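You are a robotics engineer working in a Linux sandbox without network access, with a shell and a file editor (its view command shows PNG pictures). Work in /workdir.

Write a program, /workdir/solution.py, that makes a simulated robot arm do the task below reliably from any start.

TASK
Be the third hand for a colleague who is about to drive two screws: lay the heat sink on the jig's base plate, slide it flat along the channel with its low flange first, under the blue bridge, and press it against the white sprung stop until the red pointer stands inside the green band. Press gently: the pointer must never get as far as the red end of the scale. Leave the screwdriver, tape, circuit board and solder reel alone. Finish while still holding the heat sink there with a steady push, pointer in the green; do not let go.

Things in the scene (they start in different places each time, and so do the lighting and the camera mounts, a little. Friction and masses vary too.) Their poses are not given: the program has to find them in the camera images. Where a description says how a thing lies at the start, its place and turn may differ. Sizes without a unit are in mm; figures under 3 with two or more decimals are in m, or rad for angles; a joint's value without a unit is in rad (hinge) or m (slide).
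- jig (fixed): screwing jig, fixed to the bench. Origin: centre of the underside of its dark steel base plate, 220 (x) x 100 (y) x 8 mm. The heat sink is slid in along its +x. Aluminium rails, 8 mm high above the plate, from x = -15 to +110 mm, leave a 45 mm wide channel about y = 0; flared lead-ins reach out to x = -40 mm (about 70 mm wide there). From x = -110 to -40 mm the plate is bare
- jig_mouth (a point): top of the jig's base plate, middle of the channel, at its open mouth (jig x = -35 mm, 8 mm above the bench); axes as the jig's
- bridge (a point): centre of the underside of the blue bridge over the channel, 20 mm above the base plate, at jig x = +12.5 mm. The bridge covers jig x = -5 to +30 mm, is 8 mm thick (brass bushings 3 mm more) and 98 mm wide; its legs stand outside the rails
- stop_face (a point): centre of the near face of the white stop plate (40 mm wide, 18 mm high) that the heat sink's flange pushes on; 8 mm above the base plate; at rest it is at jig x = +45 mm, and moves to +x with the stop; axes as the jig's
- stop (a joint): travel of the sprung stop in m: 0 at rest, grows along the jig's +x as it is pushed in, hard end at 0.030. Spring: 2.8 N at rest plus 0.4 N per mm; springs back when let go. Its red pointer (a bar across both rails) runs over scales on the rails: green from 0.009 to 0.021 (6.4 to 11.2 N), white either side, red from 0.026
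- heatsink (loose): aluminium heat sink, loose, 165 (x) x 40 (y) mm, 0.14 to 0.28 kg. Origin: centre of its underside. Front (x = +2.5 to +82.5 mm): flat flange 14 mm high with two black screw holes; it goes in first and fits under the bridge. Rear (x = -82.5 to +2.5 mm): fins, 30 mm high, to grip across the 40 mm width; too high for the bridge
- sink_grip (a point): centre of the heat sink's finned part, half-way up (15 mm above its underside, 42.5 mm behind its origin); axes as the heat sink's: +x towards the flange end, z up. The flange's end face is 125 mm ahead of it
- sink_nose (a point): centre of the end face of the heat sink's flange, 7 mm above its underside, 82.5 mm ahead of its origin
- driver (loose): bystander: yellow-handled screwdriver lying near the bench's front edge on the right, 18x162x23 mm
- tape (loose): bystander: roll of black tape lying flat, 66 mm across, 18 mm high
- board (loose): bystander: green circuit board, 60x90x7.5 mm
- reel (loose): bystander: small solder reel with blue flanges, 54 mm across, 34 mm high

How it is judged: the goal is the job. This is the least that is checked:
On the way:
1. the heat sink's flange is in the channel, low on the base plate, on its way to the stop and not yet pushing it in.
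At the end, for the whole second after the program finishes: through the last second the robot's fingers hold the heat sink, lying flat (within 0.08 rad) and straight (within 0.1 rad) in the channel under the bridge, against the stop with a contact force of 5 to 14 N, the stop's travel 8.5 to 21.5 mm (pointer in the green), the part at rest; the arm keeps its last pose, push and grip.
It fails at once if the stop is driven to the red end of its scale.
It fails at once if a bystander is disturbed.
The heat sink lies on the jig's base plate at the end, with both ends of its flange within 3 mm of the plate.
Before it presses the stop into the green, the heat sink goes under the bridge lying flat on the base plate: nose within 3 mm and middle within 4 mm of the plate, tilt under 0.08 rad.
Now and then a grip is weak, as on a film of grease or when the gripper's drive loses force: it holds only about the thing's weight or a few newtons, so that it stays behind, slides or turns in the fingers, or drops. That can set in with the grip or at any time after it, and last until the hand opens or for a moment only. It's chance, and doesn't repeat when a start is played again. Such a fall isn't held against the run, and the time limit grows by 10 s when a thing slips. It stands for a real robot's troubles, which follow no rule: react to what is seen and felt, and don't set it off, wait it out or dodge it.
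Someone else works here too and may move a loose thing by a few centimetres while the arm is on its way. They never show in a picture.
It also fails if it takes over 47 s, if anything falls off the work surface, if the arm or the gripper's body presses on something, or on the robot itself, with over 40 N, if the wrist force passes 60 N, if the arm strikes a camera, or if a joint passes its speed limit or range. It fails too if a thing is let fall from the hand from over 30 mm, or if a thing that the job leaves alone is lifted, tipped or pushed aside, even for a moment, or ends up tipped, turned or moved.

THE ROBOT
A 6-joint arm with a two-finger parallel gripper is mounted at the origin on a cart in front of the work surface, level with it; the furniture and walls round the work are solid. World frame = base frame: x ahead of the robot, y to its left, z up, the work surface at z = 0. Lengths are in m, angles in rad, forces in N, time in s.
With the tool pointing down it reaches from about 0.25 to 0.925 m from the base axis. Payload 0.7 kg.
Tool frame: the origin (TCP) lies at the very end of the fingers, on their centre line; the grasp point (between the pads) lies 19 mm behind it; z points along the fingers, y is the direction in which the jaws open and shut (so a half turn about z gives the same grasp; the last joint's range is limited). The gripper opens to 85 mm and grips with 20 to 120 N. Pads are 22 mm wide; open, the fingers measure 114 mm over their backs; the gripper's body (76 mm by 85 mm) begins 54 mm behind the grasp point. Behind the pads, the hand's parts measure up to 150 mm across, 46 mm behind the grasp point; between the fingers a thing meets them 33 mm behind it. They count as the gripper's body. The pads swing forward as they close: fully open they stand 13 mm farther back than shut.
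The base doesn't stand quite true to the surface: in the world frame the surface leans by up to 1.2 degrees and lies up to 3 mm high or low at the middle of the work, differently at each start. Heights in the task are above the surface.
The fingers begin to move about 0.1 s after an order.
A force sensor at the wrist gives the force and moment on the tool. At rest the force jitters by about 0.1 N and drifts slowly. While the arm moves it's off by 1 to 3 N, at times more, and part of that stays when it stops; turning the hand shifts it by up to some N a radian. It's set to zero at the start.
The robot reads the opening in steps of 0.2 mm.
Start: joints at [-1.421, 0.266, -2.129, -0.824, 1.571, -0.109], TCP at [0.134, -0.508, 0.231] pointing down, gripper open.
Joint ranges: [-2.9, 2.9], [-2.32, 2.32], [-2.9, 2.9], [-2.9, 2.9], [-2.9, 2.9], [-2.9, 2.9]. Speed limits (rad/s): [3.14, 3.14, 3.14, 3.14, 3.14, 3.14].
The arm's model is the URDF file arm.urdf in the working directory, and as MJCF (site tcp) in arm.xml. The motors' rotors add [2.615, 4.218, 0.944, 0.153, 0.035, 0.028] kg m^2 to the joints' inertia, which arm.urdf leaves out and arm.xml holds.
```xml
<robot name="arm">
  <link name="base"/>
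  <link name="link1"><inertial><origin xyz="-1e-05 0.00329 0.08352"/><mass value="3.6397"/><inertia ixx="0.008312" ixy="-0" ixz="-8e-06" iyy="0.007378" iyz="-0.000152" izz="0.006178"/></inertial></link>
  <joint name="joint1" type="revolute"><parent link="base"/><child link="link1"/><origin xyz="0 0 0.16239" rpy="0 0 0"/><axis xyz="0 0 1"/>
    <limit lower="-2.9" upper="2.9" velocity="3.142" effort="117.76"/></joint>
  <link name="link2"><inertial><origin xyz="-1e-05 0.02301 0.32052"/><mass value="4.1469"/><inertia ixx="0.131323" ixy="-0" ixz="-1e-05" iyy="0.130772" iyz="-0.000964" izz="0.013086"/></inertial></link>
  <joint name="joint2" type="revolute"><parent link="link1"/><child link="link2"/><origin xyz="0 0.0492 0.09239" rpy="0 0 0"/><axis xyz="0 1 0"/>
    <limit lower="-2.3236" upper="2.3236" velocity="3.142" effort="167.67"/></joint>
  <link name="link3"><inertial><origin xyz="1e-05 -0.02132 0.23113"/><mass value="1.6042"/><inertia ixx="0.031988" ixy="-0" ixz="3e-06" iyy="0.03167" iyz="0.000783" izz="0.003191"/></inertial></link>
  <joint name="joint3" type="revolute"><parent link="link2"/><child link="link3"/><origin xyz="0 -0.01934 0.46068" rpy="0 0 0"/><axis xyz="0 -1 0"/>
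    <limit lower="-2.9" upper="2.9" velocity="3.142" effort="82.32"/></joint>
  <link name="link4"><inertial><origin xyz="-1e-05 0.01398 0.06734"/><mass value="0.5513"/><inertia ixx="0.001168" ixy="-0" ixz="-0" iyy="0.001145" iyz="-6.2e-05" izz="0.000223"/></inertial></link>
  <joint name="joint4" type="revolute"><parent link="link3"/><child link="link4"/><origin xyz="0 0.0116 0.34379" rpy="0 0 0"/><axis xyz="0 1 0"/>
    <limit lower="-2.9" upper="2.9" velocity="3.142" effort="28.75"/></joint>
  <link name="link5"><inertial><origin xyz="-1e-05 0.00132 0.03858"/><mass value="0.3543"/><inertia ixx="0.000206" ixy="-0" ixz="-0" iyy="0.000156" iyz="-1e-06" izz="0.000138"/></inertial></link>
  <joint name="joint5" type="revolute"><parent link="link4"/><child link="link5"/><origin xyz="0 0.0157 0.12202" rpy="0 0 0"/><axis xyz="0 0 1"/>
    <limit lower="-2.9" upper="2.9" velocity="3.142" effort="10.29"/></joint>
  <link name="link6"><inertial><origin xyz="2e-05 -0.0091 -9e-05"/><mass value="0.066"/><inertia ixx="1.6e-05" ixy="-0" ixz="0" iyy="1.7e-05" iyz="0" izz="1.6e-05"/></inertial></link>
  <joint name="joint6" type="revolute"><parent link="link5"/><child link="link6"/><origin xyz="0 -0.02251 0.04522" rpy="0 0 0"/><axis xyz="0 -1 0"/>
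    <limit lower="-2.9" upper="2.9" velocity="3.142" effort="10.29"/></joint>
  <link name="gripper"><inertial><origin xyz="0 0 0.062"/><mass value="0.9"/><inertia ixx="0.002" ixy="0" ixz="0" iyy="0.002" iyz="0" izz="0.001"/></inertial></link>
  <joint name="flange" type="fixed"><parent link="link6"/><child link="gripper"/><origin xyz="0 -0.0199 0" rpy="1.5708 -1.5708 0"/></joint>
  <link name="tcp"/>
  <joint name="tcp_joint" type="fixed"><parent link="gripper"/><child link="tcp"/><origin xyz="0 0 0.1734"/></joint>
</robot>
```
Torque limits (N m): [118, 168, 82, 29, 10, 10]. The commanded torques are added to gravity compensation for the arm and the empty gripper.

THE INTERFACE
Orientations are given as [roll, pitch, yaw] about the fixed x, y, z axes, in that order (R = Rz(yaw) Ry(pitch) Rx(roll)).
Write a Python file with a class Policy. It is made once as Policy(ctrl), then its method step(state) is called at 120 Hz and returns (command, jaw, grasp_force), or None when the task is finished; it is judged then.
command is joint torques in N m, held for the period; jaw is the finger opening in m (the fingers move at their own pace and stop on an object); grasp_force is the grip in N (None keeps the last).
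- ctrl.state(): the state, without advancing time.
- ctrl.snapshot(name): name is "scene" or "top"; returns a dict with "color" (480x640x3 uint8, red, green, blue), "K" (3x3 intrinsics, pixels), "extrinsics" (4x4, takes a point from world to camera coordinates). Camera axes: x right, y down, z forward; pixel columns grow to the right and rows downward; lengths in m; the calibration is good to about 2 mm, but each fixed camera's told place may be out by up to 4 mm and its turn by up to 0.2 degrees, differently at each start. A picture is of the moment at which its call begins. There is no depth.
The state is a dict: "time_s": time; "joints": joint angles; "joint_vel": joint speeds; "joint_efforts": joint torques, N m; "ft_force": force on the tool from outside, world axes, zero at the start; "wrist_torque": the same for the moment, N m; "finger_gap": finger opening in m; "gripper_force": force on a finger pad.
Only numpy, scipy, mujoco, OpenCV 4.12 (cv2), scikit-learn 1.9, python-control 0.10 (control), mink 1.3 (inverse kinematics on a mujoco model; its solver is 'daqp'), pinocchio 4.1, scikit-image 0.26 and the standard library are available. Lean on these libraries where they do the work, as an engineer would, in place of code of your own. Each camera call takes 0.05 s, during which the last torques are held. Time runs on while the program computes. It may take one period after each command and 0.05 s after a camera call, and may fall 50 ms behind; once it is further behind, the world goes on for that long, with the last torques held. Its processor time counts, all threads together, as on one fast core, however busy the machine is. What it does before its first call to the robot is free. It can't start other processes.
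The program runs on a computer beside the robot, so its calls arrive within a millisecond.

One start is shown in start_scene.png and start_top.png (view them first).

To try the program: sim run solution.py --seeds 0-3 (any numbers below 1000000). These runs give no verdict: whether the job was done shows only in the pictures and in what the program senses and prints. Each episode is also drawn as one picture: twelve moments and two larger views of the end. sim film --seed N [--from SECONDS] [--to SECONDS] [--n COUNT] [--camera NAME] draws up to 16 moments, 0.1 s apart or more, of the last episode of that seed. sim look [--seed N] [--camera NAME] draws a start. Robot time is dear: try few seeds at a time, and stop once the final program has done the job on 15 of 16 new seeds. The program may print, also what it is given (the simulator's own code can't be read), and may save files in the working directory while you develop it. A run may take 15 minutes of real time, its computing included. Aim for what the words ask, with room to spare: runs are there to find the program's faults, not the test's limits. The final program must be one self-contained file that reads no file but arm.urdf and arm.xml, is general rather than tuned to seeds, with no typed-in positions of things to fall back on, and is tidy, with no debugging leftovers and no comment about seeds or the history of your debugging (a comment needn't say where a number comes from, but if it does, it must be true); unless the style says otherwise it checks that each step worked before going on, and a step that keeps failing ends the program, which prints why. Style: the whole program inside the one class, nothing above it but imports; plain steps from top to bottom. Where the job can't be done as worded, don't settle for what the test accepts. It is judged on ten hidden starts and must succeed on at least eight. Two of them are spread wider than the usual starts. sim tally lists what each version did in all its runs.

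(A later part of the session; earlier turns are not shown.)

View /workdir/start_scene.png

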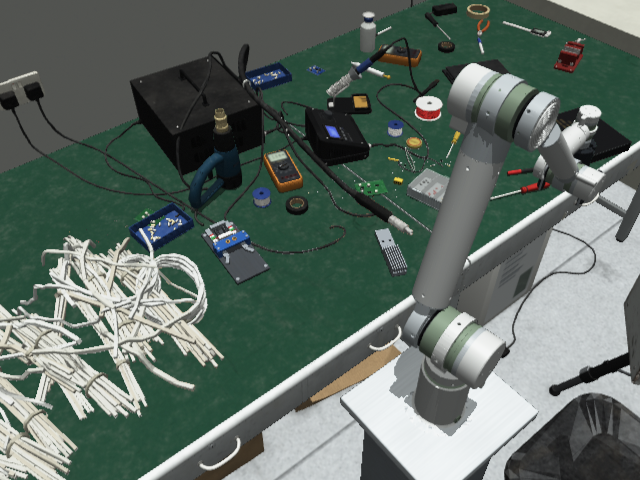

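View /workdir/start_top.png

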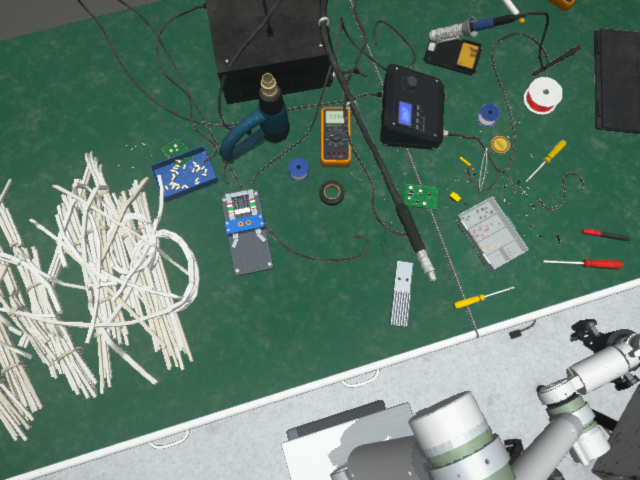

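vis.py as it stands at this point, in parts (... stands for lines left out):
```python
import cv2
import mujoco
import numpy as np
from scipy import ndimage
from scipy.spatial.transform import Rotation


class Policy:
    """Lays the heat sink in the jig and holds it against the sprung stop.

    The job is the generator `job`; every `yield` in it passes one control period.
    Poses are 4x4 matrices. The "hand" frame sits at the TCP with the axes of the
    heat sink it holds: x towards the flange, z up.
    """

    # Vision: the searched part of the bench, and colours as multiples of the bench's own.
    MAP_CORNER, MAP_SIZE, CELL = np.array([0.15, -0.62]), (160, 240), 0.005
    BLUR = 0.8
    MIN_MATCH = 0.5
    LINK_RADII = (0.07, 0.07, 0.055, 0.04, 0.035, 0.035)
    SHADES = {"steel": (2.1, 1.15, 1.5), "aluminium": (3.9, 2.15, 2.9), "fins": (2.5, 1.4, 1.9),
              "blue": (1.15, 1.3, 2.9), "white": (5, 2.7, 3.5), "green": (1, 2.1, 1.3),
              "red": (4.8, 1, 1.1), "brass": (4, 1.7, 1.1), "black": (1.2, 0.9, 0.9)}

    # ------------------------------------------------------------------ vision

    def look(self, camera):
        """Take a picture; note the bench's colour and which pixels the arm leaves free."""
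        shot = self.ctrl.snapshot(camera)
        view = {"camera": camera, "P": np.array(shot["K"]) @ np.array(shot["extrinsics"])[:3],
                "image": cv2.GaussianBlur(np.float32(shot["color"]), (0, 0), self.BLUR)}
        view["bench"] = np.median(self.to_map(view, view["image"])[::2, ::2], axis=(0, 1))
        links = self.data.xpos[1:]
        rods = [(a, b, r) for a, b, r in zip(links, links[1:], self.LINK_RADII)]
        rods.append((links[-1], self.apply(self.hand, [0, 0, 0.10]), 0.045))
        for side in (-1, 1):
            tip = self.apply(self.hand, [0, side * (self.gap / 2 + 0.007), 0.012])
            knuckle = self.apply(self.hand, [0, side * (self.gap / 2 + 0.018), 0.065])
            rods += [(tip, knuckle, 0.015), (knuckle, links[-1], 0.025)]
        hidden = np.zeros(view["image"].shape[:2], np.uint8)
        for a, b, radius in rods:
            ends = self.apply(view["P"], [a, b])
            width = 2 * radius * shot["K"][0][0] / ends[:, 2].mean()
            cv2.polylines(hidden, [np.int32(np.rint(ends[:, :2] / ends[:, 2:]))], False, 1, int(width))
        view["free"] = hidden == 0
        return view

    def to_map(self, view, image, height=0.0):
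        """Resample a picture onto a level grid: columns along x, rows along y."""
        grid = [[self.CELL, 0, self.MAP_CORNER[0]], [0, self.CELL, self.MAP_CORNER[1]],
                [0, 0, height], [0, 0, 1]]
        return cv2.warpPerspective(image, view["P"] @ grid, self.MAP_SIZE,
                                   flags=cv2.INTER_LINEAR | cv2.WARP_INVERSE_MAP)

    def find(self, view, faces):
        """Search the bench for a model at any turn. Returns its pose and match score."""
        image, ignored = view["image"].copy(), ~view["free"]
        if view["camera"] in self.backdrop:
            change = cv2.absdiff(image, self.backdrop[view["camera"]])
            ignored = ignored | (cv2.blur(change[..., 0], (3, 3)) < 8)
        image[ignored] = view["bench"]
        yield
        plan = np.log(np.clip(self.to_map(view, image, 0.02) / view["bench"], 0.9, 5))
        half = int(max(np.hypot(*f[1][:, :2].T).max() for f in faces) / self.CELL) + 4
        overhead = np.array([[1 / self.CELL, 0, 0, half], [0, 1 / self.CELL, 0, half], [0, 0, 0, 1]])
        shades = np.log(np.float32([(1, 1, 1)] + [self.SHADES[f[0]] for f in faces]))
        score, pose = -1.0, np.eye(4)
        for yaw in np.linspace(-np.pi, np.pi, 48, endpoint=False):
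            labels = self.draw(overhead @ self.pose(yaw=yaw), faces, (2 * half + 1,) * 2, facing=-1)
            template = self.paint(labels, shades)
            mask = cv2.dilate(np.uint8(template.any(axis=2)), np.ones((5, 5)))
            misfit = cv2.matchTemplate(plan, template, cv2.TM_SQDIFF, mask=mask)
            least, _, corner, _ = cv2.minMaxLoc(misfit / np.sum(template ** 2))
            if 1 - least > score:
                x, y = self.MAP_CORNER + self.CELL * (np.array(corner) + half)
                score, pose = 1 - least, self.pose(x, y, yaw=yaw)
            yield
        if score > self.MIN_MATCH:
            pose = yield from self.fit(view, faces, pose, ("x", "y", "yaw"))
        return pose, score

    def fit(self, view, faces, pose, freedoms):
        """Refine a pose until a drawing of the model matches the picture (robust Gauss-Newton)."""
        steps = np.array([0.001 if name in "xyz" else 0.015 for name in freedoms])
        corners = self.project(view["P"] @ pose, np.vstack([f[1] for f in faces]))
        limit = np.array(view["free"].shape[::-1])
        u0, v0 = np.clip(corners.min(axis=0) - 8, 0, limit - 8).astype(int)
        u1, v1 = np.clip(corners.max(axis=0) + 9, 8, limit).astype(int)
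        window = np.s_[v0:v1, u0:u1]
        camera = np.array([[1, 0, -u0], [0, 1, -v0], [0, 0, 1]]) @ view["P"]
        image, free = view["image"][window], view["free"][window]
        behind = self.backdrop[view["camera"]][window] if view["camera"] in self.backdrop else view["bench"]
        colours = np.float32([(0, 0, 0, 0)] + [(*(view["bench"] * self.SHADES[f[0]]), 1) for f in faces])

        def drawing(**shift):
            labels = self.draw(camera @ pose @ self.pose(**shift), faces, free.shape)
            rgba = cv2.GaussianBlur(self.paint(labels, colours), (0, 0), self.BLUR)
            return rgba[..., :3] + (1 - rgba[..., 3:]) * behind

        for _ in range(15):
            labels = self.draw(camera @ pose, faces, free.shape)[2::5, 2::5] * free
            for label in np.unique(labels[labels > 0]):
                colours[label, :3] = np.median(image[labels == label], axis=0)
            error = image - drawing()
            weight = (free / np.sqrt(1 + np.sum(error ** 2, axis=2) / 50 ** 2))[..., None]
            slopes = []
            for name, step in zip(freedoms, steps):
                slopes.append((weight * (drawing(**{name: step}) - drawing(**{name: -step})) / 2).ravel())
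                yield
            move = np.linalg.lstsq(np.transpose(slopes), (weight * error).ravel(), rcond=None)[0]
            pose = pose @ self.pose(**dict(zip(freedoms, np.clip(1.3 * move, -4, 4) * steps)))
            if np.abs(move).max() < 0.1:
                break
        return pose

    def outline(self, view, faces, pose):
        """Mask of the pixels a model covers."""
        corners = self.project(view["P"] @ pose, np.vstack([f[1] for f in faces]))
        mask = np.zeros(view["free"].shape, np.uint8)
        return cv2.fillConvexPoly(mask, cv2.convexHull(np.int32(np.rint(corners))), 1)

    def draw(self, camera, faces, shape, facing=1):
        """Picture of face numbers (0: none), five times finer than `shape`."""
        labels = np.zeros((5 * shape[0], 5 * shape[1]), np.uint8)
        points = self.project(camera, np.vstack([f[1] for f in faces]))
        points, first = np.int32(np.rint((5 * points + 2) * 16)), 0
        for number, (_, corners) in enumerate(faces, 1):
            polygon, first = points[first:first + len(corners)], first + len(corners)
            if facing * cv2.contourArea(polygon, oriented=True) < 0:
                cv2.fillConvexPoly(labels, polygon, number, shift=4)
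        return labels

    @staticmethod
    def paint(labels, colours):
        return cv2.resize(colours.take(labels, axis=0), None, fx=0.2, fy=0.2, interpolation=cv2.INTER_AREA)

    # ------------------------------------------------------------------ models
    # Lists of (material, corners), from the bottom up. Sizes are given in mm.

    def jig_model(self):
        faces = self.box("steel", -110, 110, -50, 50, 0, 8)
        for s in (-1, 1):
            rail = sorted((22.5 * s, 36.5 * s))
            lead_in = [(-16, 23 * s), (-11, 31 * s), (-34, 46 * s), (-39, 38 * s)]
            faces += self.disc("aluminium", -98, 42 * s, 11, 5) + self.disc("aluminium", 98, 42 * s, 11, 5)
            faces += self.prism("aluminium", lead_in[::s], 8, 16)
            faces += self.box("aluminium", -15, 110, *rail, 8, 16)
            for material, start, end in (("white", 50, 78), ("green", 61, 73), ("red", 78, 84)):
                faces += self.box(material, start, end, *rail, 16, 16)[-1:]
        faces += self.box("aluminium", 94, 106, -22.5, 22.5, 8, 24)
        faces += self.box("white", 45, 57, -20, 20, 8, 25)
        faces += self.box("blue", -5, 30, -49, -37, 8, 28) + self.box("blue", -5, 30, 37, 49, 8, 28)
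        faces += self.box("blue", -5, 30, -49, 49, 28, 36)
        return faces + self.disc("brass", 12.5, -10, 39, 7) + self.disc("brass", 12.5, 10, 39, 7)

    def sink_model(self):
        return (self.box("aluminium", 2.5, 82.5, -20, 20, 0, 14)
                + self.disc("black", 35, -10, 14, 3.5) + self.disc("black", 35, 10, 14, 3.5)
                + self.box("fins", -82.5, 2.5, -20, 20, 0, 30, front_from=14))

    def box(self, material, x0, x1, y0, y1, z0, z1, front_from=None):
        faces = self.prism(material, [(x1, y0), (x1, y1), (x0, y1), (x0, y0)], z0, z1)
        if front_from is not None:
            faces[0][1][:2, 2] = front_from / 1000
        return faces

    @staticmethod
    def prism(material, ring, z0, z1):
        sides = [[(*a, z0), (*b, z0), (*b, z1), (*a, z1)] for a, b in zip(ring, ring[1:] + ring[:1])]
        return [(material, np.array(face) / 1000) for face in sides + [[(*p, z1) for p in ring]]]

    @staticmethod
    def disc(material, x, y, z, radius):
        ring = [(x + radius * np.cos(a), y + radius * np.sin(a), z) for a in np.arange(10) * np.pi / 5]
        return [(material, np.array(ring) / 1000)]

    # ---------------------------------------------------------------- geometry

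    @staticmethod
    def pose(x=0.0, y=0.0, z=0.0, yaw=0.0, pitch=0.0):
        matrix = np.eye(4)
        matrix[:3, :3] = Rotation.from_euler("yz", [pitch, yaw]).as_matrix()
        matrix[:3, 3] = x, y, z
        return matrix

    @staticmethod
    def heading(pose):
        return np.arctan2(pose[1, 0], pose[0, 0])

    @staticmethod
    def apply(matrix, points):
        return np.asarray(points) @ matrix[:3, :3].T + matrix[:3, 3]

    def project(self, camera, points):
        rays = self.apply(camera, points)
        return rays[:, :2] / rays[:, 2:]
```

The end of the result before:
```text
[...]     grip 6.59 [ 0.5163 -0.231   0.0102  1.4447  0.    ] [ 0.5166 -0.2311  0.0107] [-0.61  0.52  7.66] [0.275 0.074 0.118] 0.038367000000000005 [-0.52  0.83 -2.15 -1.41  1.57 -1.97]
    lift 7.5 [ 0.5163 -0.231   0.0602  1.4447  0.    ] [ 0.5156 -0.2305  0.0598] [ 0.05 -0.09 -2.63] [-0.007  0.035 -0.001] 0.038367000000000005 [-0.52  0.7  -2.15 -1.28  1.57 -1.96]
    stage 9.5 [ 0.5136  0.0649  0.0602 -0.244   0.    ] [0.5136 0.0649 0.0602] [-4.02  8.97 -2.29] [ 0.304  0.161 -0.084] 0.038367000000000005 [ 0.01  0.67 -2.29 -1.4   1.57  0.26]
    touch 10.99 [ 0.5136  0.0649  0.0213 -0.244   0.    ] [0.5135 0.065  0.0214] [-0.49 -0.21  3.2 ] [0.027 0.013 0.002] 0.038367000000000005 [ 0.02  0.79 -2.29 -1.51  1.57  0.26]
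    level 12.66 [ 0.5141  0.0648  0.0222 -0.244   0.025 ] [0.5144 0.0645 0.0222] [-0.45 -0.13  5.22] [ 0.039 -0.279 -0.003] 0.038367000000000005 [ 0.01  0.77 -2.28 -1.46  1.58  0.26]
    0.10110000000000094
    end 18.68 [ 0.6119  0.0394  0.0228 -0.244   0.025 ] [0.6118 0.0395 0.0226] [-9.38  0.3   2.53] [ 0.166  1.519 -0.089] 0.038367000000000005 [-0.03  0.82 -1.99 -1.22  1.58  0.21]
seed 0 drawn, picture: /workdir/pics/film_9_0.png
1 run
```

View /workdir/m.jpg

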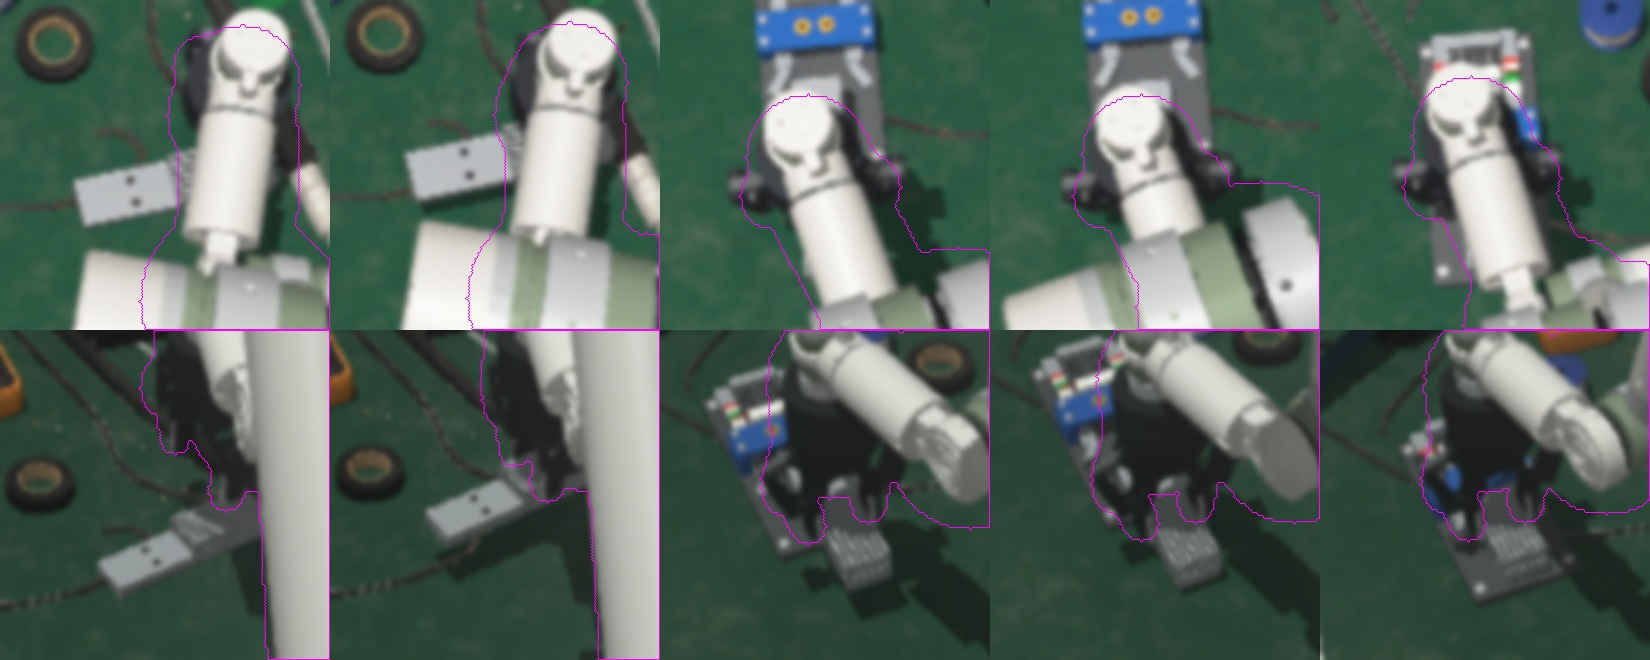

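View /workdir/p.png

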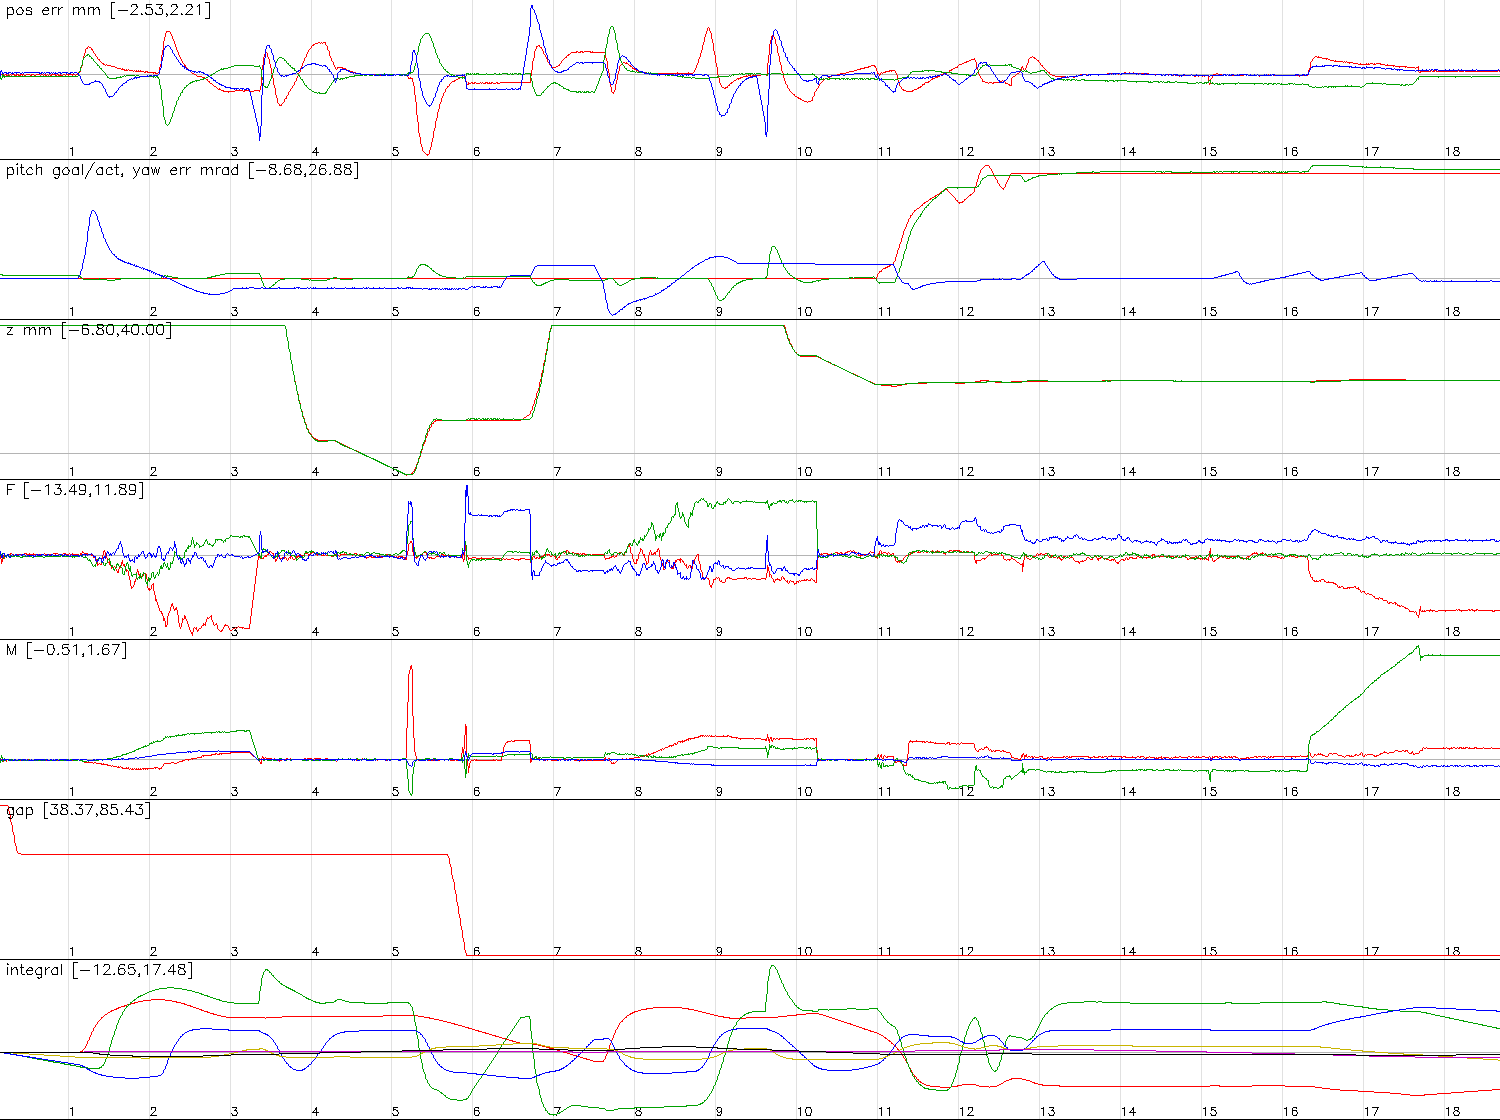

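```bash
cd /workdir; python - <<'E'
v=open('vision.txt').read()
a=v.index('    def look('); b=v.index('    def to_map(')
v=v[:a]+'''    def look(self, camera):
        """Take a picture; note the bench's colour and which pixels the arm and bridge leave free."""
        shot = self.ctrl.snapshot(camera)
        view = {"camera": camera, "red": np.float32(shot["color"][..., 0]),
                "image": cv2.GaussianBlur(np.float32(shot["color"]), (0, 0), self.BLUR),
                "P": np.array(shot["K"]) @ np.array(shot["extrinsics"])[:3] @ self.camera_shift[camera]}
        view["bench"] = np.median(self.to_map(view, view["image"])[::2, ::2], axis=(0, 1))
        links, elbow_axis = self.data.xpos[1:], self.data.xaxis[2]
        rods = list(zip(links, links[1:], self.LINK_RADII))
        rods.append((links[2] - 0.08 * elbow_axis, links[2] + 0.05 * elbow_axis, 0.06))
        rods.append((links[-1], self.apply(self.hand, [0, 0, 0.10]), 0.045))
        for side in (-1, 1):
            tip = self.apply(self.hand, [0, side * (self.gap / 2 + 0.007), 0.012])
            knuckle = self.apply(self.hand, [0, side * (self.gap / 4 + 0.042), 0.075])
            rods += [(tip, knuckle, 0.016), (knuckle, links[-1], 0.022)]
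        hidden = np.zeros(view["red"].shape, np.uint8)
        if self.jig is not None:
            hidden = self.outline(view, self.bridge_faces, self.jig)
        for a, b, radius in rods:
            ends = self.apply(view["P"], [a, b])
            width = 2 * radius * shot["K"][0][0] / ends[:, 2].mean()
            cv2.polylines(hidden, [np.int32(np.rint(ends[:, :2] / ends[:, 2:]))], False, 1, int(width))
        view["free"] = hidden == 0
        return view

'''+v[b:]
a=v.index('    def find('); b=v.index('    def fit(')
v=v[:a]+'''    def find(self, view, faces, near=None):
        """Pose of a model anywhere on the bench, or about the pose `near`; None if it is not seen."""
        red = view["image"][..., 0] / view["bench"][0]
        if view["camera"] in self.backdrop:
            change = cv2.blur(cv2.absdiff(view["red"], self.backdrop[view["camera"]]["red"]), (3, 3))
            red[change < 10] = 1
        free = self.to_map(view, np.float32(view["free"]), 0.02)
        plan = free * np.log(np.clip(self.to_map(view, red, 0.02), 1, 4.5))
        half = int(max(np.hypot(*corners[:, :2].T).max() for _, corners in faces) / self.CELL) + 4
        overhead = np.array([[1 / self.CELL, 0, 0, half], [0, 1 / self.CELL, 0, half], [0, 0, 0, 1]])
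        shades = np.log(np.float32([1] + [self.SHADES[material][0] for material, _ in faces]))
        rows, columns = np.indices(plan.shape)
        x, y = self.MAP_CORNER[0] + self.CELL * columns, self.MAP_CORNER[1] + self.CELL * rows
        yaws, allowed = np.arange(-24, 24) * np.pi / 24, 1
        if near is not None:
            yaws = self.heading(near) + yaws[np.abs(yaws) < 0.8]
            allowed = np.hypot(x - near[0, 3], y - near[1, 3]) < 0.09
        best, pose = self.MIN_MATCH, None
        for yaw in yaws:
            yield
            labels = self.draw(overhead @ self.pose(yaw=yaw), faces, (2 * half + 1,) * 2, facing=-1)
            template = self.paint(labels, shades)
            with_rim = cv2.dilate(np.float32(template > 0), np.ones((5, 5)))
            explained = 2 * self.correlate(plan, template) - self.correlate(plan ** 2, with_rim)
            expected = self.correlate(free, template ** 2) + 0.15 * np.sum(template ** 2)
            _, score, _, (column, row) = cv2.minMaxLoc(allowed * explained / expected)
            if score > best:
                best, pose = score, self.pose(x[row, column], y[row, column], yaw=yaw)
        if pose is None:
            return None
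        return (yield from self.fit(view, faces, pose, ("x", "y", "yaw")))

'''+v[b:]
v=v.replace('''self.backdrop[view["camera"]][window] if view["camera"] in self.backdrop else view["bench"]''','''view["bench"]
        if view["camera"] in self.backdrop:
            behind = self.backdrop[view["camera"]]["image"][window]''')
v=v.replace('0.001 if name in "xyz" else 0.015','0.015 if name == "yaw" else 0.001').replace('min(axis=0) - 8, 0','min(axis=0) - 12, 0').replace('max(axis=0) + 9, 8','max(axis=0) + 13, 8')
v=v.replace('''    def outline(''','''    def stop_edge(self, view):
        """Jig x of the white stop's far edge, which moves with the pointer; None if it is hidden."""
        x = np.arange(0.048, 0.086, 0.0005)
        points = np.stack(np.broadcast_arrays(x, np.linspace(-0.006, 0.006, 5)[:, None], 0.025), axis=-1)
        pixels = self.project(view["P"] @ self.jig, points.reshape(-1, 3)).T[::-1]
        if not ndimage.map_coordinates(view["free"], pixels, order=0).all():
            return None
        profile = ndimage.map_coordinates(view["red"], pixels, order=1).reshape(5, -1).mean(axis=0)
        return x[np.argmin(ndimage.gaussian_filter1d(profile, 3, order=1))]

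    def share_seen(self, view, sink):
        return view["free"][self.outline(view, self.sink_faces, sink) > 0].mean()

    def outline(''')
v=v.replace('''    @staticmethod
    def paint(''','''    @staticmethod
    def correlate(image, kernel):
        return cv2.filter2D(image, -1, kernel, borderType=cv2.BORDER_CONSTANT)

    @staticmethod
    def paint(''')
v=v.replace('''faces += self.box("blue", -5, 30, -49, 49, 28, 36)''','faces += self.bridge_faces')
v=v.replace('''    @staticmethod
    def apply(''','''    @staticmethod
    def wrap(angle):
        return (angle + np.pi) % (2 * np.pi) - np.pi

    def in_jig(self, pose, ahead=0.0):
        """Jig coordinates of the point `ahead` along a pose's x axis."""
        return self.apply(np.linalg.inv(self.jig) @ pose, [ahead, 0, 0])

    @staticmethod
    def apply(''')
head='''import cv2
import mink
import mujoco
import numpy as np
from scipy import ndimage
from scipy.spatial.transform import Rotation


class Policy:
    """Lays the heat sink in the jig and holds it against the sprung stop.

    The job is the generator `job`; every `yield` in it passes one control period.
    Poses are 4x4 matrices. The "hand" frame sits at the TCP, with z up the fingers and x
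    towards the heat sink's flange; `goal` is its wanted [x, y, z, yaw, pitch].
    The hand leans back a little, so that the top camera can see the flange and the stop.
    """

    # Heat sink, along its own x: end of the flange, and where the fins are gripped.
    NOSE, GRIP_AT, LENGTH = 0.0825, -0.030, 0.165
    # Jig: plate thickness; along its x, the plate's edge, the stop, and where the nose is laid down.
    PLATE, PLATE_EDGE, STOP, LAY_AT = 0.008, -0.110, 0.045, -0.027
    # Stop: travel to the middle of the green, and its spring.
    GREEN, PRELOAD, SPRING = 0.015, 2.8, 400.0
    # Hand: opening, grip forces, heights over the bench.
    OPEN, FIRM, LIGHT, HOVER, LIFT = 0.070, 90.0, 20.0, 0.055, 0.050
    ATTEMPTS = 4

    # Arm control.
    PERIOD, KP, KD, KI = 1 / 120, 1000.0, 55.0, 6.0
    MAX_TORQUE = np.array([117.0, 167.0, 82.0, 28.0, 10.0, 10.0])
    FRICTION = np.array([3.5, 5.0, 2.2, 0.6, 0.2, 0.3])

    # Vision: the searched part of the bench, and colours as multiples of the bench's own.
    MAP_CORNER, MAP_SIZE, CELL = (0.20, -0.55), (140, 210), 0.005
    BLUR, MIN_MATCH = 0.8, 0.4
    LINK_RADII = (0.07, 0.07, 0.055, 0.04, 0.04, 0.04)
    SHADES = {"steel": (2.1, 1.15, 1.5), "aluminium": (3.9, 2.15, 2.9), "fins": (2.5, 1.4, 1.9),
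              "blue": (1.15, 1.3, 2.9), "white": (5, 2.7, 3.5), "green": (1, 2.1, 1.3),
              "red": (4.8, 1, 1.1), "brass": (4, 1.7, 1.1), "black": (1.2, 0.9, 0.9)}

    class StepFailed(Exception):
        """The check at the end of a step did not pass."""

    def __init__(self, ctrl):
        cv2.setNumThreads(1)
        self.ctrl = ctrl
        self.model = mujoco.MjModel.from_xml_path("arm.xml")
        self.model.jnt_range[:] *= 0.98
        self.data = mujoco.MjData(self.model)
        self.ik_arm = mink.Configuration(self.model)
        self.ik_task = mink.FrameTask("tcp", "site", position_cost=1.0, orientation_cost=0.3)
        self.ik_limits = [mink.ConfigurationLimit(self.model)]
        self.bridge_faces = self.box("blue", -5, 30, -49, 49, 28, 36)
        self.jig_faces, self.sink_faces = self.jig_model(), self.sink_model()

        self.camera_shift = {"top": np.eye(4), "scene": np.eye(4)}
        self.backdrop = {}                       # per camera: the bench without the heat sink
        self.jig = self.sink = self.edge_at_rest = None
        self.reach = self.NOSE - self.GRIP_AT    # from the TCP to the nose of the held heat sink
        self.half_turn = 0.0                     # 0 or pi: which way round the gripper is used
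        self.jaw, self.grip = self.OPEN, self.FIRM

        self.wrench, self.wrench_zero, self.force_trend = np.zeros(6), np.zeros(6), np.zeros(3)
        self.time = -self.PERIOD
        self.sense(ctrl.state())
        self.goal = np.r_[self.hand[:3, 3], self.heading(self.hand), 0.0]
        self.q_goal, self.v_goal, self.a_goal = self.q.copy(), np.zeros(6), np.zeros(6)
        self.integral = np.zeros(6)
        self.steps = self.job()

    def step(self, state):
        self.sense(state)
        if next(self.steps, "finished") == "finished":
            return None
        return self.torques(), self.jaw, self.grip

    # ----------------------------------------------------------------- the job

    def job(self):
        for attempt in range(1, self.ATTEMPTS + 1):
            try:
                if self.jig is None:
                    yield from self.survey()
                else:
                    yield from self.let_go()
                    yield from self.find_sink_again()
                if self.in_channel(self.sink):
                    yield from self.approach(self.PLATE)
                    yield from self.grasp(self.PLATE)
                else:
                    yield from self.approach(0.0)
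                    yield from self.grasp(0.0)
                    yield from self.lift()
                    yield from self.carry()
                    yield from self.lay_down()
                yield from self.slide_in()
                yield from self.press()
                return
            except self.StepFailed as reason:
                print(f"Attempt {attempt} failed at {self.time:.1f} s: {reason}.")
        print("Giving up: the heat sink is not held against the stop.")

    def survey(self):
        """Find the jig and the heat sink, and bring the two cameras into agreement on the jig."""
        top, scene = self.look("top"), self.look("scene")
        jig = yield from self.find(top, self.jig_faces)
        self.check(jig is not None, "the jig was not found")
        self.sink = yield from self.find(
            dict(top, free=top["free"] & (self.outline(top, self.jig_faces, jig) == 0)), self.sink_faces)
        self.check(self.sink is not None, "the heat sink was not found")
        oblique = yield from self.find(scene, self.jig_faces, near=jig)
        difference = np.zeros(3) if oblique is None else oblique[:3, 3] - jig[:3, 3]
        self.check(np.linalg.norm(difference) < 0.03, "the cameras disagree about the jig")
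        blend = self.pose(*(0.3 * difference))
        self.jig, self.sink = blend @ jig, blend @ self.sink
        for view, share in ((top, -0.3), (scene, 0.7)):
            self.camera_shift[view["camera"]] = self.pose(*(share * difference))
            view["P"] = view["P"] @ self.camera_shift[view["camera"]]
            covered = cv2.dilate(self.outline(view, self.sink_faces, self.sink), np.ones((7, 7))) > 0
            covered |= ~view["free"]
            view["image"][covered], view["red"][covered] = view["bench"], view["bench"][0]
            self.backdrop[view["camera"]] = view
            yield
        self.edge_at_rest = self.stop_edge(top)

    def approach(self, floor):
        """Bring the open hand over the fins, following the heat sink if it has been moved."""
        for _ in range(4):
            hover = yield from self.choose_grasp(floor + self.HOVER)
            yield from self.move(hover)
            yield from self.wait(0.1)
            view = max(self.look("top"), self.look("scene"), key=lambda v: self.share_seen(v, self.sink))
            if self.share_seen(view, self.sink) < 0.3 or self.in_channel(self.sink):
                return
            seen = yield from self.find(view, self.sink_faces, near=self.sink)
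            self.check(seen is not None, "the heat sink is no longer under the hand")
            shift = np.linalg.inv(self.sink) @ seen
            if np.hypot(*shift[:2, 3]) < 0.007 and abs(self.heading(shift)) < 0.08:
                return
            self.sink = seen
        raise self.StepFailed("the heat sink does not stay in one place")

    def grasp(self, floor):
        """Feel for the surface with the open fingers, rise a little, and grip the fins."""
        yield from self.tare()
        yield from self.descend(expected=floor - 0.006)
        self.check(self.hand[2, 3] < floor + 0.014, "the fingers landed on top of something")
        yield from self.move(self.offset(up=0.015))
        self.jaw, self.grip = 0.0, self.FIRM
        yield from self.wait(0.6)
        self.check_held()
        self.reach = self.NOSE - self.GRIP_AT

    def lift(self):
        """Lift the heat sink and see, from the side, that it rose with the hand."""
        view = self.look("scene")
        before = yield from self.fit(view, self.sink_faces, self.held_pose(0.0), ("x", "y"))
        yield from self.move(self.offset(up=self.LIFT))
        yield from self.wait(0.15)
        self.check_held()
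        view, expected = self.look("scene"), self.pose(z=self.LIFT) @ before
        if self.share_seen(view, expected) > 0.25:
            after = yield from self.fit(view, self.sink_faces, expected, ("x", "y"))
            self.check(np.linalg.norm(after - expected) < 0.010, "the heat sink sagged in the fingers")

    def carry(self):
        """Carry the heat sink over the channel's mouth and line it up by sight."""
        yield from self.move(*self.route(self.goal))
        yield from self.wait(0.15)
        nose = yield from self.sight_nose(self.LIFT)
        yield from self.move(self.offset(self.LAY_AT - nose[0], -nose[1]))

    def lay_down(self):
        """Lower the flange onto the plate and rock it flat."""
        expected = self.goal[2] - self.LIFT + self.PLATE
        yield from self.tare()
        yield from self.descend(expected)
        self.check_held()
        self.sink = self.held_pose(0.0)
        self.check(self.hand[2, 3] < expected + 0.016, "the heat sink touched down too early")
        yield from self.level()
        nose = yield from self.sight_nose(self.PLATE)
        self.check(abs(nose[1]) < 0.007, "the heat sink is not in line with the channel")
        self.jig_offset = nose[1]

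    def slide_in(self):
        """Slide the flange under the bridge to just short of the stop, and make sure it lies flat."""
        yield from self.tare(axes=[0, 1])
        arrived = yield from self.slide(self.STOP - 0.008 - self.nose_x(), speed=0.030, max_push=9.0)
        self.check(arrived, "the heat sink is caught in the channel")
        yield from self.level()

    def press(self):
        """Push the stop to the middle of the green; confirm by its position and by a steady force."""
        yield from self.slide(self.STOP + self.GREEN - self.nose_x(), speed=0.012, max_push=11.5)
        for _ in range(3):
            first_push = -(yield from self.average(lambda: self.force[0], 0.3))
            edge = self.stop_edge(self.look("top"))
            push = -(yield from self.average(lambda: self.force[0], 0.3))
            travel = (push - self.PRELOAD) / self.SPRING if edge is None else edge - self.edge_at_rest
            self.check_held()
            self.check(travel > 0.006 and push > 4.0 and first_push + self.force[0] < 1.2,
                       f"the push does not hold ({1000 * travel:.1f} mm, {push:.1f} N)")
            if abs(travel - self.GREEN) < 0.0025:
                print(f"Holding the heat sink at {1000 * travel:.1f} mm of travel with {push:.1f} N.")
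                return
            yield from self.slide(self.GREEN - travel, speed=0.010, max_push=12.5)
        raise self.StepFailed("the pointer does not settle in the green")

    def let_go(self):
        """After a failed step: unload the stop, set the heat sink down, open the hand and rise."""
        if self.jaw == 0.0 and self.gap > 0.02:
            if self.in_channel(self.held_pose(0.0)):
                yield from self.move(self.offset(min(0.0, self.STOP - 0.004 - self.nose_x())), slowness=2)
            else:
                self.grip = self.LIGHT
                yield from self.descend(expected=0.012, force=8.0)
        self.jaw = self.OPEN
        yield from self.wait(0.5)
        yield from self.move(self.offset(up=max(0.0, 0.08 - self.goal[2])), guarded=False)

    def find_sink_again(self):
        """Swing the arm out of the top camera's way and find where the heat sink lies now."""
        bearing = np.arctan2(self.sink[1, 3], self.sink[0, 3]) - 0.6
        yaw = self.goal[3] + bearing - np.arctan2(self.goal[1], self.goal[0])
        yield from self.move(np.array([0.5 * np.cos(bearing), 0.5 * np.sin(bearing), 0.15, yaw, 0.0]))
        yield from self.wait(0.1)
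        seen = yield from self.find(self.look("top"), self.sink_faces)
        self.check(seen is not None, "the heat sink was not found")
        self.sink = seen

    # ------------------------------------------------------- checks and planning

    def check(self, passed, reason):
        if not passed:
            raise self.StepFailed(reason)

    def check_held(self):
        self.check(0.035 < self.gap < 0.043, f"the fins are not in the fingers (gap {1000 * self.gap:.0f} mm)")

    def in_channel(self, sink):
        nose, turn = self.in_jig(sink, self.NOSE), self.wrap(self.heading(sink) - self.heading(self.jig))
        return -0.012 < nose[0] < 0.09 and abs(nose[1]) < 0.012 and abs(turn) < 0.2

    def held_pose(self, height):
        """Where the heat sink should be, going by the hand, with its underside at `height`."""
        return self.pose(*self.hand[:2, 3], height, self.heading(self.hand)) @ self.pose(self.reach - self.NOSE)

    def nose_x(self):
        return self.in_jig(self.hand)[0] + self.reach

    def sight_nose(self, height):
        """See where the held heat sink's nose is in the jig, and so how far it reaches past the hand."""
        self.check_held()
        sink = yield from self.fit(self.look("top"), self.sink_faces, self.held_pose(height), ("x", "y"))
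        nose = self.in_jig(sink, self.NOSE)
        reach, sideways, _ = nose - self.in_jig(self.hand)
        self.check(0.092 < reach < 0.145 and abs(sideways) < 0.015, "the heat sink sits badly in the fingers")
        self.reach = reach
        return nose

    def choose_grasp(self, height):
        """Goal over the fins with the least turning that keeps the joints clear of their limits."""
        place = self.apply(self.sink, [self.GRIP_AT, 0, 0])[:2]
        turns = [(self.wrap(self.heading(self.sink) - self.goal[3] - flip) + lap, flip)
                 for flip in (0.0, np.pi) for lap in (-2 * np.pi, 0.0, 2 * np.pi)]
        for lean in (0.22, 0.15, 0.08, 0.0):
            for turn, flip in sorted(turns, key=lambda option: abs(option[0]))[:4]:
                start = np.r_[self.goal[:3], self.goal[3] + flip, self.goal[4] * np.cos(flip)]
                hover = np.r_[place, height, start[3] + turn, -lean]
                over_jig, via = self.route(hover)
                path = [self.curve(start, None, hover, u) for u in np.linspace(0.1, 1, 8)]
                path += [self.curve(hover, via, over_jig, u) for u in np.linspace(0, 1, 8)] + [over_jig]
                q = self.q_goal
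                for goal in path:
                    q = self.inverse_kinematics(q, goal, self.half_turn + flip)
                    if np.abs(q).max() > 2.79:
                        break
                else:
                    self.goal, self.half_turn = start, self.half_turn + flip
                    return hover
                yield
        raise self.StepFailed("the heat sink or the jig is out of reach")

    def route(self, start):
        """End and via point of a carry that draws back first, so as not to pass over the bridge."""
        x = self.LAY_AT - self.NOSE + self.GRIP_AT
        turn = self.wrap(self.heading(self.jig) - start[3])
        end = np.r_[self.apply(self.jig, [x, 0, 0])[:2], start[2], start[3] + turn, start[4]]
        origin, via = self.in_jig(self.pose(*start)), (start + end) / 2
        if origin[0] > x:
            via[:2] = self.apply(self.jig, [x, 0.8 * origin[1], 0])[:2]
        return end, via

    # ------------------------------------------------------------------ motions

    def wait(self, seconds):
        end = self.time + seconds
        while self.time < end:
            yield

    def average(self, reading, seconds):
        samples = []
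        for _ in self.wait(seconds):
            yield
            samples.append(reading())
        return np.mean(samples, axis=0)

    def tare(self):
        self.wrench_zero = yield from self.average(self.wrench.copy, 0.15)
        yield

    def offset(self, ahead=0.0, left=0.0, up=0.0, pitch=0.0):
        """The goal, shifted along the level axes of the hand."""
        return self.goal + np.r_[self.apply(self.pose(yaw=self.goal[3]), [ahead, left, up]), 0.0, pitch]

    @staticmethod
    def curve(start, via, end, u):
        via = (start + end) / 2 if via is None else via
        return (1 - u) ** 2 * start + 2 * u * (1 - u) * via + u ** 2 * end

    def move(self, end, via=None, slowness=1.0, guarded=True):
        """Minimum-jerk move through free space; a knock stops it."""
        start, begun = self.goal.copy(), self.time - self.PERIOD
        distance = np.linalg.norm(end[:3] - start[:3])
        swing = np.arctan2(end[1], end[0]) - np.arctan2(start[1], start[0])
        turn = abs(end[3] - start[3] - swing) + abs(end[4] - start[4])
        duration = slowness * max(0.35, 2.7 * np.sqrt(distance), 0.3 + 0.85 * turn)
        for _ in self.wait(duration):
            u = min(1.0, (self.time - begun) / duration)
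            self.goal = self.curve(start, via, end, u ** 3 * (10 - 15 * u + 6 * u ** 2))
            self.check(not guarded or u < 0.3 or self.jolt < 15.0, "the hand knocked against something")
            yield

    def descend(self, expected, force=4.5):
        """Lower the hand until it is pushed back, slowing down before the `expected` height."""
        speed = 0.0
        while True:
            self.check(self.goal[2] > expected - 0.028, "nothing was felt under the hand")
            speed = min(speed + 0.4 * self.PERIOD,
                        np.interp(self.goal[2] - expected, [0.008, 0.014], [0.014, 0.045]))
            self.goal[2] -= speed * self.PERIOD
            yield
            if self.force[2] > force:
                speed = 0.0
                if (yield from self.average(lambda: self.force[2], 0.1)) > 0.8 * force:
                    return

    def give_way(self, down_force):
        """One period's step ahead, left and up that sheds side loads and bears down with `down_force`."""
        speeds = np.array([0.002, 0.002, 0.001]) * (self.force - [0, 0, down_force])
        return np.clip(speeds, -0.01, 0.01) * self.PERIOD

    def level(self):
        """Bear down and pitch the hand until the plate carries the middle of what lies on it."""
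        on_plate = min(self.nose_x() - self.PLATE_EDGE, self.LENGTH)
        middle, start, history = self.reach - on_plate / 2, self.goal.copy(), []
        for _ in self.wait(4.0):
            self.check_held()
            if abs(self.goal[4] - start[4]) > 0.18:
                break
            axes = self.pose(yaw=self.goal[3])[:3, :3]
            lever = (self.hand[:3, 3] - self.data.xpos[-1]) @ axes + [middle, 0, -0.009]
            tipping = (self.moment - np.cross(lever, self.force))[1]
            pitch = np.clip(0.3 * tipping, -0.07, 0.07) * self.PERIOD
            ahead, left, up = self.give_way(6.0)
            self.goal = self.offset(ahead, left, up + middle * pitch, pitch)
            history = history[-47:] + [(self.force[2], tipping)]
            load, lopsided = np.mean(history, axis=0)
            if len(history) == 48 and load > 4.5 and abs(lopsided / load) < on_plate / 5:
                return
            yield
        raise self.StepFailed("the heat sink does not settle flat on the plate")

    def slide(self, distance, speed, max_push, sideways=0.0):
        """Slide along the plate, bearing on it lightly. False if `max_push` is met first."""
        done, pace, height = 0.0, 0.0, self.goal[2]
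        while done < abs(distance):
            self.check_held()
            self.check(abs(self.goal[2] - height) < 0.003 + 0.025 * done, "the heat sink slips in the fingers")
            if distance > 0 and -self.force[0] > max_push:
                return False
            pace = min(pace + 0.15 * self.PERIOD, speed, 0.002 + np.sqrt(0.15 * (abs(distance) - done)))
            across = np.clip(sideways, -0.5 * pace * self.PERIOD, 0.5 * pace * self.PERIOD)
            done, sideways = done + pace * self.PERIOD, sideways - across
            _, left, up = self.give_way(2.5)
            rubbing = abs(self.force[1]) > 1.5
            self.goal = self.offset(np.sign(distance) * pace * self.PERIOD, across + rubbing * left, up)
            yield
        return True

    # ----------------------------------------------------------------- control

    def sense(self, state):
        self.dt, self.time = max(state["time_s"] - self.time, self.PERIOD), state["time_s"]
        self.q, self.v, self.gap = np.array(state["joints"]), np.array(state["joint_vel"]), state["finger_gap"]
        self.data.qpos[:] = self.q
        mujoco.mj_fwdPosition(self.model, self.data)
        tool = np.eye(4)
        tool[:3, :3], tool[:3, 3] = self.data.site_xmat[0].reshape(3, 3) * [1, -1, -1], self.data.site_xpos[0]
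        self.hand = tool @ self.pose(yaw=self.half_turn)
        self.wrench += 0.5 * (np.r_[state["ft_force"], state["wrist_torque"]] - self.wrench)
        self.force_trend += 0.03 * (self.wrench[:3] - self.force_trend)
        self.jolt = np.linalg.norm(self.wrench[:3] - self.force_trend)
        axes = self.pose(yaw=self.heading(self.hand))[:3, :3]
        self.force, self.moment = (self.wrench - self.wrench_zero).reshape(2, 3) @ axes   # ahead, left, up

    def inverse_kinematics(self, q, goal, half_turn):
        """One Newton step from the joint angles `q` towards a nearby goal."""
        tool = self.pose(*goal) @ self.pose(yaw=-half_turn) * [1, -1, -1, 1]
        self.ik_arm.update(q)
        self.ik_task.set_target(mink.SE3.from_matrix(tool))
        return q + mink.solve_ik(self.ik_arm, [self.ik_task], 1.0, "daqp", limits=self.ik_limits)

    def torques(self):
        """Computed-torque PID in joint space, with part of the joints' friction fed forward."""
        q = self.inverse_kinematics(self.q_goal, self.goal, self.half_turn)
        v = (q - self.q_goal) / self.dt
        self.a_goal += 0.4 * (np.clip((v - self.v_goal) / self.dt, -8, 8) - self.a_goal)
        self.q_goal, self.v_goal = q, v
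        spring, drive = np.zeros(6), np.zeros(6)
        mujoco.mj_mulM(self.model, self.data, spring, self.KP * (q - self.q))
        mujoco.mj_mulM(self.model, self.data, drive, self.a_goal + self.KD * (v - self.v))
        self.integral = np.clip(self.integral + self.KI * self.PERIOD * spring,
                                -0.2 * self.MAX_TORQUE, 0.2 * self.MAX_TORQUE)
        torque = spring + drive + self.integral + self.FRICTION * np.tanh(v / 0.02)
        return np.clip(torque, -self.MAX_TORQUE, self.MAX_TORQUE)

'''
head=head.replace('''        self.jig_offset = nose[1]
''','''        return nose[1]
''').replace('''and rock it flat."""''','''and rock it flat. Returns how far left of centre it lies."""''')
head=head.replace('''        yield from self.tare(axes=[0, 1])
        arrived = yield from self.slide(self.STOP - 0.008 - self.nose_x(), speed=0.030, max_push=9.0)''','''        distance = self.STOP - 0.008 - self.nose_x()
        arrived = yield from self.slide(distance, speed=0.030, max_push=9.0, sideways=-off_centre)''').replace('def slide_in(self)','def slide_in(self, off_centre)')
head=head.replace('''self.grasp(self.PLATE)
''','''self.grasp(self.PLATE)
                    off_centre = self.in_jig(self.sink, self.GRIP_AT)[1]
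''').replace('yield from self.lay_down()','off_centre = yield from self.lay_down()').replace('self.slide_in()','self.slide_in(off_centre)')
# move() must start from fresh time after a camera call
head=head.replace('''        start, begun = self.goal.copy()''','''        yield
        start, begun = self.goal.copy()''')
open('solution.py','w').write(head+v)
E
cat > devtail.txt <<'E'

import pickle, time as _t
Base=Policy
class Policy(Base):
    FAULT=None
    def __init__(s,c):
        s.L=[];s.pics=[];s.cpu=[];s.phase='';s.t0=0;s.id=None; super().__init__(c)
    def step(s,st):
        t=_t.process_time(); s.gf=st['gripper_force']
        r=super().step(st); s.cpu.append(_t.process_time()-t)
        s.L.append(np.r_[s.time,s.goal,s.hand[:3,3],s.heading(s.hand),-np.arcsin(s.hand[2,0]),s.force,s.moment,s.gap,s.q_goal-s.q,s.integral,s.jolt,s.gf])
        if r is None:
            print('id',s.id,'cpu ms 50/99',np.percentile(s.cpu,[50,99]).round(4)*1e3,'jolt',np.array(s.L)[:,30].max().round(1))
            pickle.dump((np.array(s.L),s.pics),open(f'data/run_{s.id}.pkl','wb'))
        elif s.FAULT: r=s.FAULT(r)
        return r
    def look(s,c):
        v=super().look(c)
        if s.id is None: s.id=int(abs(v['P'].sum())*1000)%10000
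        s.pics.append((s.time,s.phase,dict(camera=c,P=v['P'],image=np.uint8(v['image']),free=v['free']),s.hand.copy())); return v
    def fit(s,v,f,p,fr):
        r=yield from super().fit(v,f,p,fr)
        d=np.linalg.inv(p)@r
        print(f"   fit {v['camera']} {r[:2,3].round(4)} {s.heading(r):.3f} d={(d[:2,3]*1e3).round(1)} seen={s.share_seen(v,r):.2f}"); return r
    def stop_edge(s,v):
        e=super().stop_edge(v); print('   edge',e and round(e,4)); return e
def _w(n):
    def g(s,*a,**k):
        s.phase=n; s.t0=s.time
        r=yield from getattr(Base,n)(s,*a,**k)
        print(f"{n} t={s.time:.1f} z={s.hand[2,3]:.4f} p={s.goal[4]:.3f} F={s.force.round(1)} gap={s.gap*1e3:.1f} gf={s.gf:.0f} reach={s.reach:.4f} q3={s.q[2]:.2f} q6={s.q[5]:.2f}", '' if r is None else round(r,4)); return r
    setattr(Policy,n,g)
for n in 'approach grasp lift carry lay_down slide_in press let_go find_sink_again'.split(): _w(n)
E
cat > t3.py <<'E'
from util import *
import time,re
src=open('solution.py').read().replace("        if pose is None:\n","        print('  score',round(best,2),end='')\n        if pose is None:\n"); exec(src)
D=load()
for k in range(3,20):
    d={n:dict(D[0][n]) for n in D[0]}; d['top']['color']=cv2.imread(f'pics/look_{k}.png')[...,::-1].copy(); d['x']=1; D.append(d)
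class C:
    def snapshot(s,n): return s.d[n]
    def state(s): return dict(time_s=0,joints=[-1.421, 0.266, -2.129, -0.824, 1.571, -0.109],joint_vel=np.zeros(6),finger_gap=.085,ft_force=np.zeros(3),wrist_torque=np.zeros(3))
def run(g):
    global mx
    while 1:
        t=time.process_time()
        try: next(g)
        except StopIteration as e: return e.value
        mx.append(time.process_time()-t)
for d in D:
    mx=[];c=C();c.d=d;p=Policy(c); v=p.look('top')
    if 'x' in d:
        J=run(p.find(v,p.jig_faces)); v['free']&=p.outline(v,p.jig_faces,J)==0; p.sink=run(p.find(v,p.sink_faces));p.jig=J
    else: run(p.survey())
    h=run(p.choose_grasp(.055)); print(' jig',p.jig[:2,3].round(3),round(p.heading(p.jig),2),h.round(2),np.percentile(mx,[50,100]).round(4),end=' decoys:')
    p.backdrop={}
    for F,T in((p.jig_faces,p.jig),(p.sink_faces,p.sink)): v['image'][cv2.dilate(p.outline(v,F,T),np.ones((7,7)))>0]=v['bench']
    run(p.find(v,p.jig_faces));run(p.find(v,p.sink_faces));print()
E
OMP_NUM_THREADS=1 python t3.py
```

```text
  score 0.75  score 0.83  score 0.63 jig [0.628 0.103] -0.2 [ 0.44 -0.06  0.06  0.93 -0.22] [0.0077 0.0212] decoys:  score 0.43  score 0.53
  score 0.79  score 0.82  score 0.7 jig [0.573 0.113] 0.28 [ 0.57 -0.1   0.06  0.28 -0.22] [0.0074 0.0242] decoys:  score 0.44  score 0.53
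  score 0.76  score 0.75  score 0.63 jig [0.559 0.127] 0.07 [ 0.42 -0.28  0.06  0.54 -0.22] [0.0068 0.0231] decoys:  score 0.45  score 0.58
  score 0.77  score 0.8  score 0.62 jig [0.659 0.028] -0.24 [ 0.51 -0.24  0.06  1.44 -0.22] [0.0068 0.0178] decoys:  score 0.44  score 0.55
  score 0.76  score 0.84  score 0.64 jig [0.666 0.028] -0.21 [ 0.43 -0.18  0.06  0.61 -0.22] [0.0065 0.0181] decoys:  score 0.44  score 0.54
  score 0.79  score 0.83  score 0.61 jig [0.644 0.13 ] 0.26 [ 0.54 -0.09  0.06 -0.28 -0.22] [0.0072 0.0241] decoys:  score 0.44  score 0.56
  score 0.74  score 0.84  score 0.65 jig [0.536 0.136] 0.07 [ 0.59 -0.04  0.06 -1.03 -0.22] [0.0071 0.024 ] decoys:  score 0.4  score 0.49
  score 0.76  score 0.74  score 0.64 jig [0.618 0.042] -0.17 [ 0.48 -0.25  0.06 -2.15 -0.22] [0.0058 0.0191] decoys:  score 0.43  score 0.56
  score 0.79  score 0.81 jig [0.649 0.015] -0.28 [ 0.49 -0.25  0.06  1.41 -0.22] [0.0063 0.015 ] decoys:  score 0.47  score 0.65
  score 0.76  score 0.8 jig [0.581 0.125] 0.33 [ 0.59 -0.1   0.06  0.33 -0.22] [0.0063 0.0215] decoys:  score 0.41  score 0.61
  score 0.75  score 0.83 jig [0.63  0.101] -0.2 [ 0.44 -0.07  0.06  0.93 -0.22] [0.0058 0.0144] decoys:  score 0.43  score 0.53
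  score 0.78  score 0.75 jig [0.564 0.127] 0.05 [ 0.42 -0.28  0.06  0.53 -0.22] [0.006  0.0171] decoys:  score 0.44  score 0.58
  score 0.76  score 0.83 jig [0.643 0.042] -0.19 [ 0.41 -0.17  0.06  0.63 -0.22] [0.0069 0.0189] decoys:  score 0.48  score 0.67
  score 0.78  score 0.82 jig [0.634 0.133] 0.25 [ 0.53 -0.08  0.06 -0.29 -0.22] [0.0073 0.0273] decoys:  score 0.45  score 0.58
  score 0.75  score 0.83 jig [0.614 0.142] -0.08 [ 0.39 -0.21  0.06 -0.18 -0.22] [0.0076 0.0202] decoys:  score 0.42  score 0.69
  score 0.79  score 0.78 jig [0.556 0.209] -0.02 [ 0.54 -0.15  0.06 -2.78 -0.22] [0.007  0.0229] decoys:  score 0.42  score 0.57
  score 0.75  score 0.82 jig [0.637 0.121] -0.06 [ 0.62 -0.06  0.06 -2.32 -0.22] [0.007  0.0178] decoys:  score 0.46  score 0.7
  score 0.74  score 0.8 jig [0.607 0.082] 0.08 [ 0.4  -0.17  0.06  0.84 -0.22] [0.0071 0.018 ] decoys:  score 0.47  score 0.59
  score 0.77  score 0.75 jig [0.604 0.068] -0.11 [ 0.48 -0.22  0.06 -2.09 -0.22] [0.0068 0.0195] decoys:  score 0.4  score 0.69
  score 0.77  score 0.8 jig [0.534 0.137] 0.0 [ 0.58 -0.04  0.06 -1.11 -0.22] [0.0073 0.0228] decoys:  score 0.44  score 0.57
  score 0.77  score 0.82 jig [0.539 0.17 ] -0.2 [ 0.4  -0.11  0.06  0.76 -0.08] [0.0069 0.0167] decoys:  score 0.46  score 0.66
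  score 0.77  score 0.8 jig [0.647 0.016] -0.14 [ 0.62 -0.2   0.06 -2.28 -0.22] [0.0064 0.0177] decoys:  score 0.52  score 0.6
  score 0.75  score 0.81
Traceback (most recent call last):
  File "/workdir/t3.py", line 22, in <module>
    h=run(p.choose_grasp(.055)); print(' jig',p.jig[:2,3].round(3),round(p.heading(p.jig),2),h.round(2),np.percentile(mx,[50,100]).round(4),end=' decoys:')
  File "/workdir/t3.py", line 14, in run
    try: next(g)
         ~~~~^^^
  File "<string>", line 284, in choose_grasp
Policy.StepFailed: the heat sink or the jig is out of reach
```

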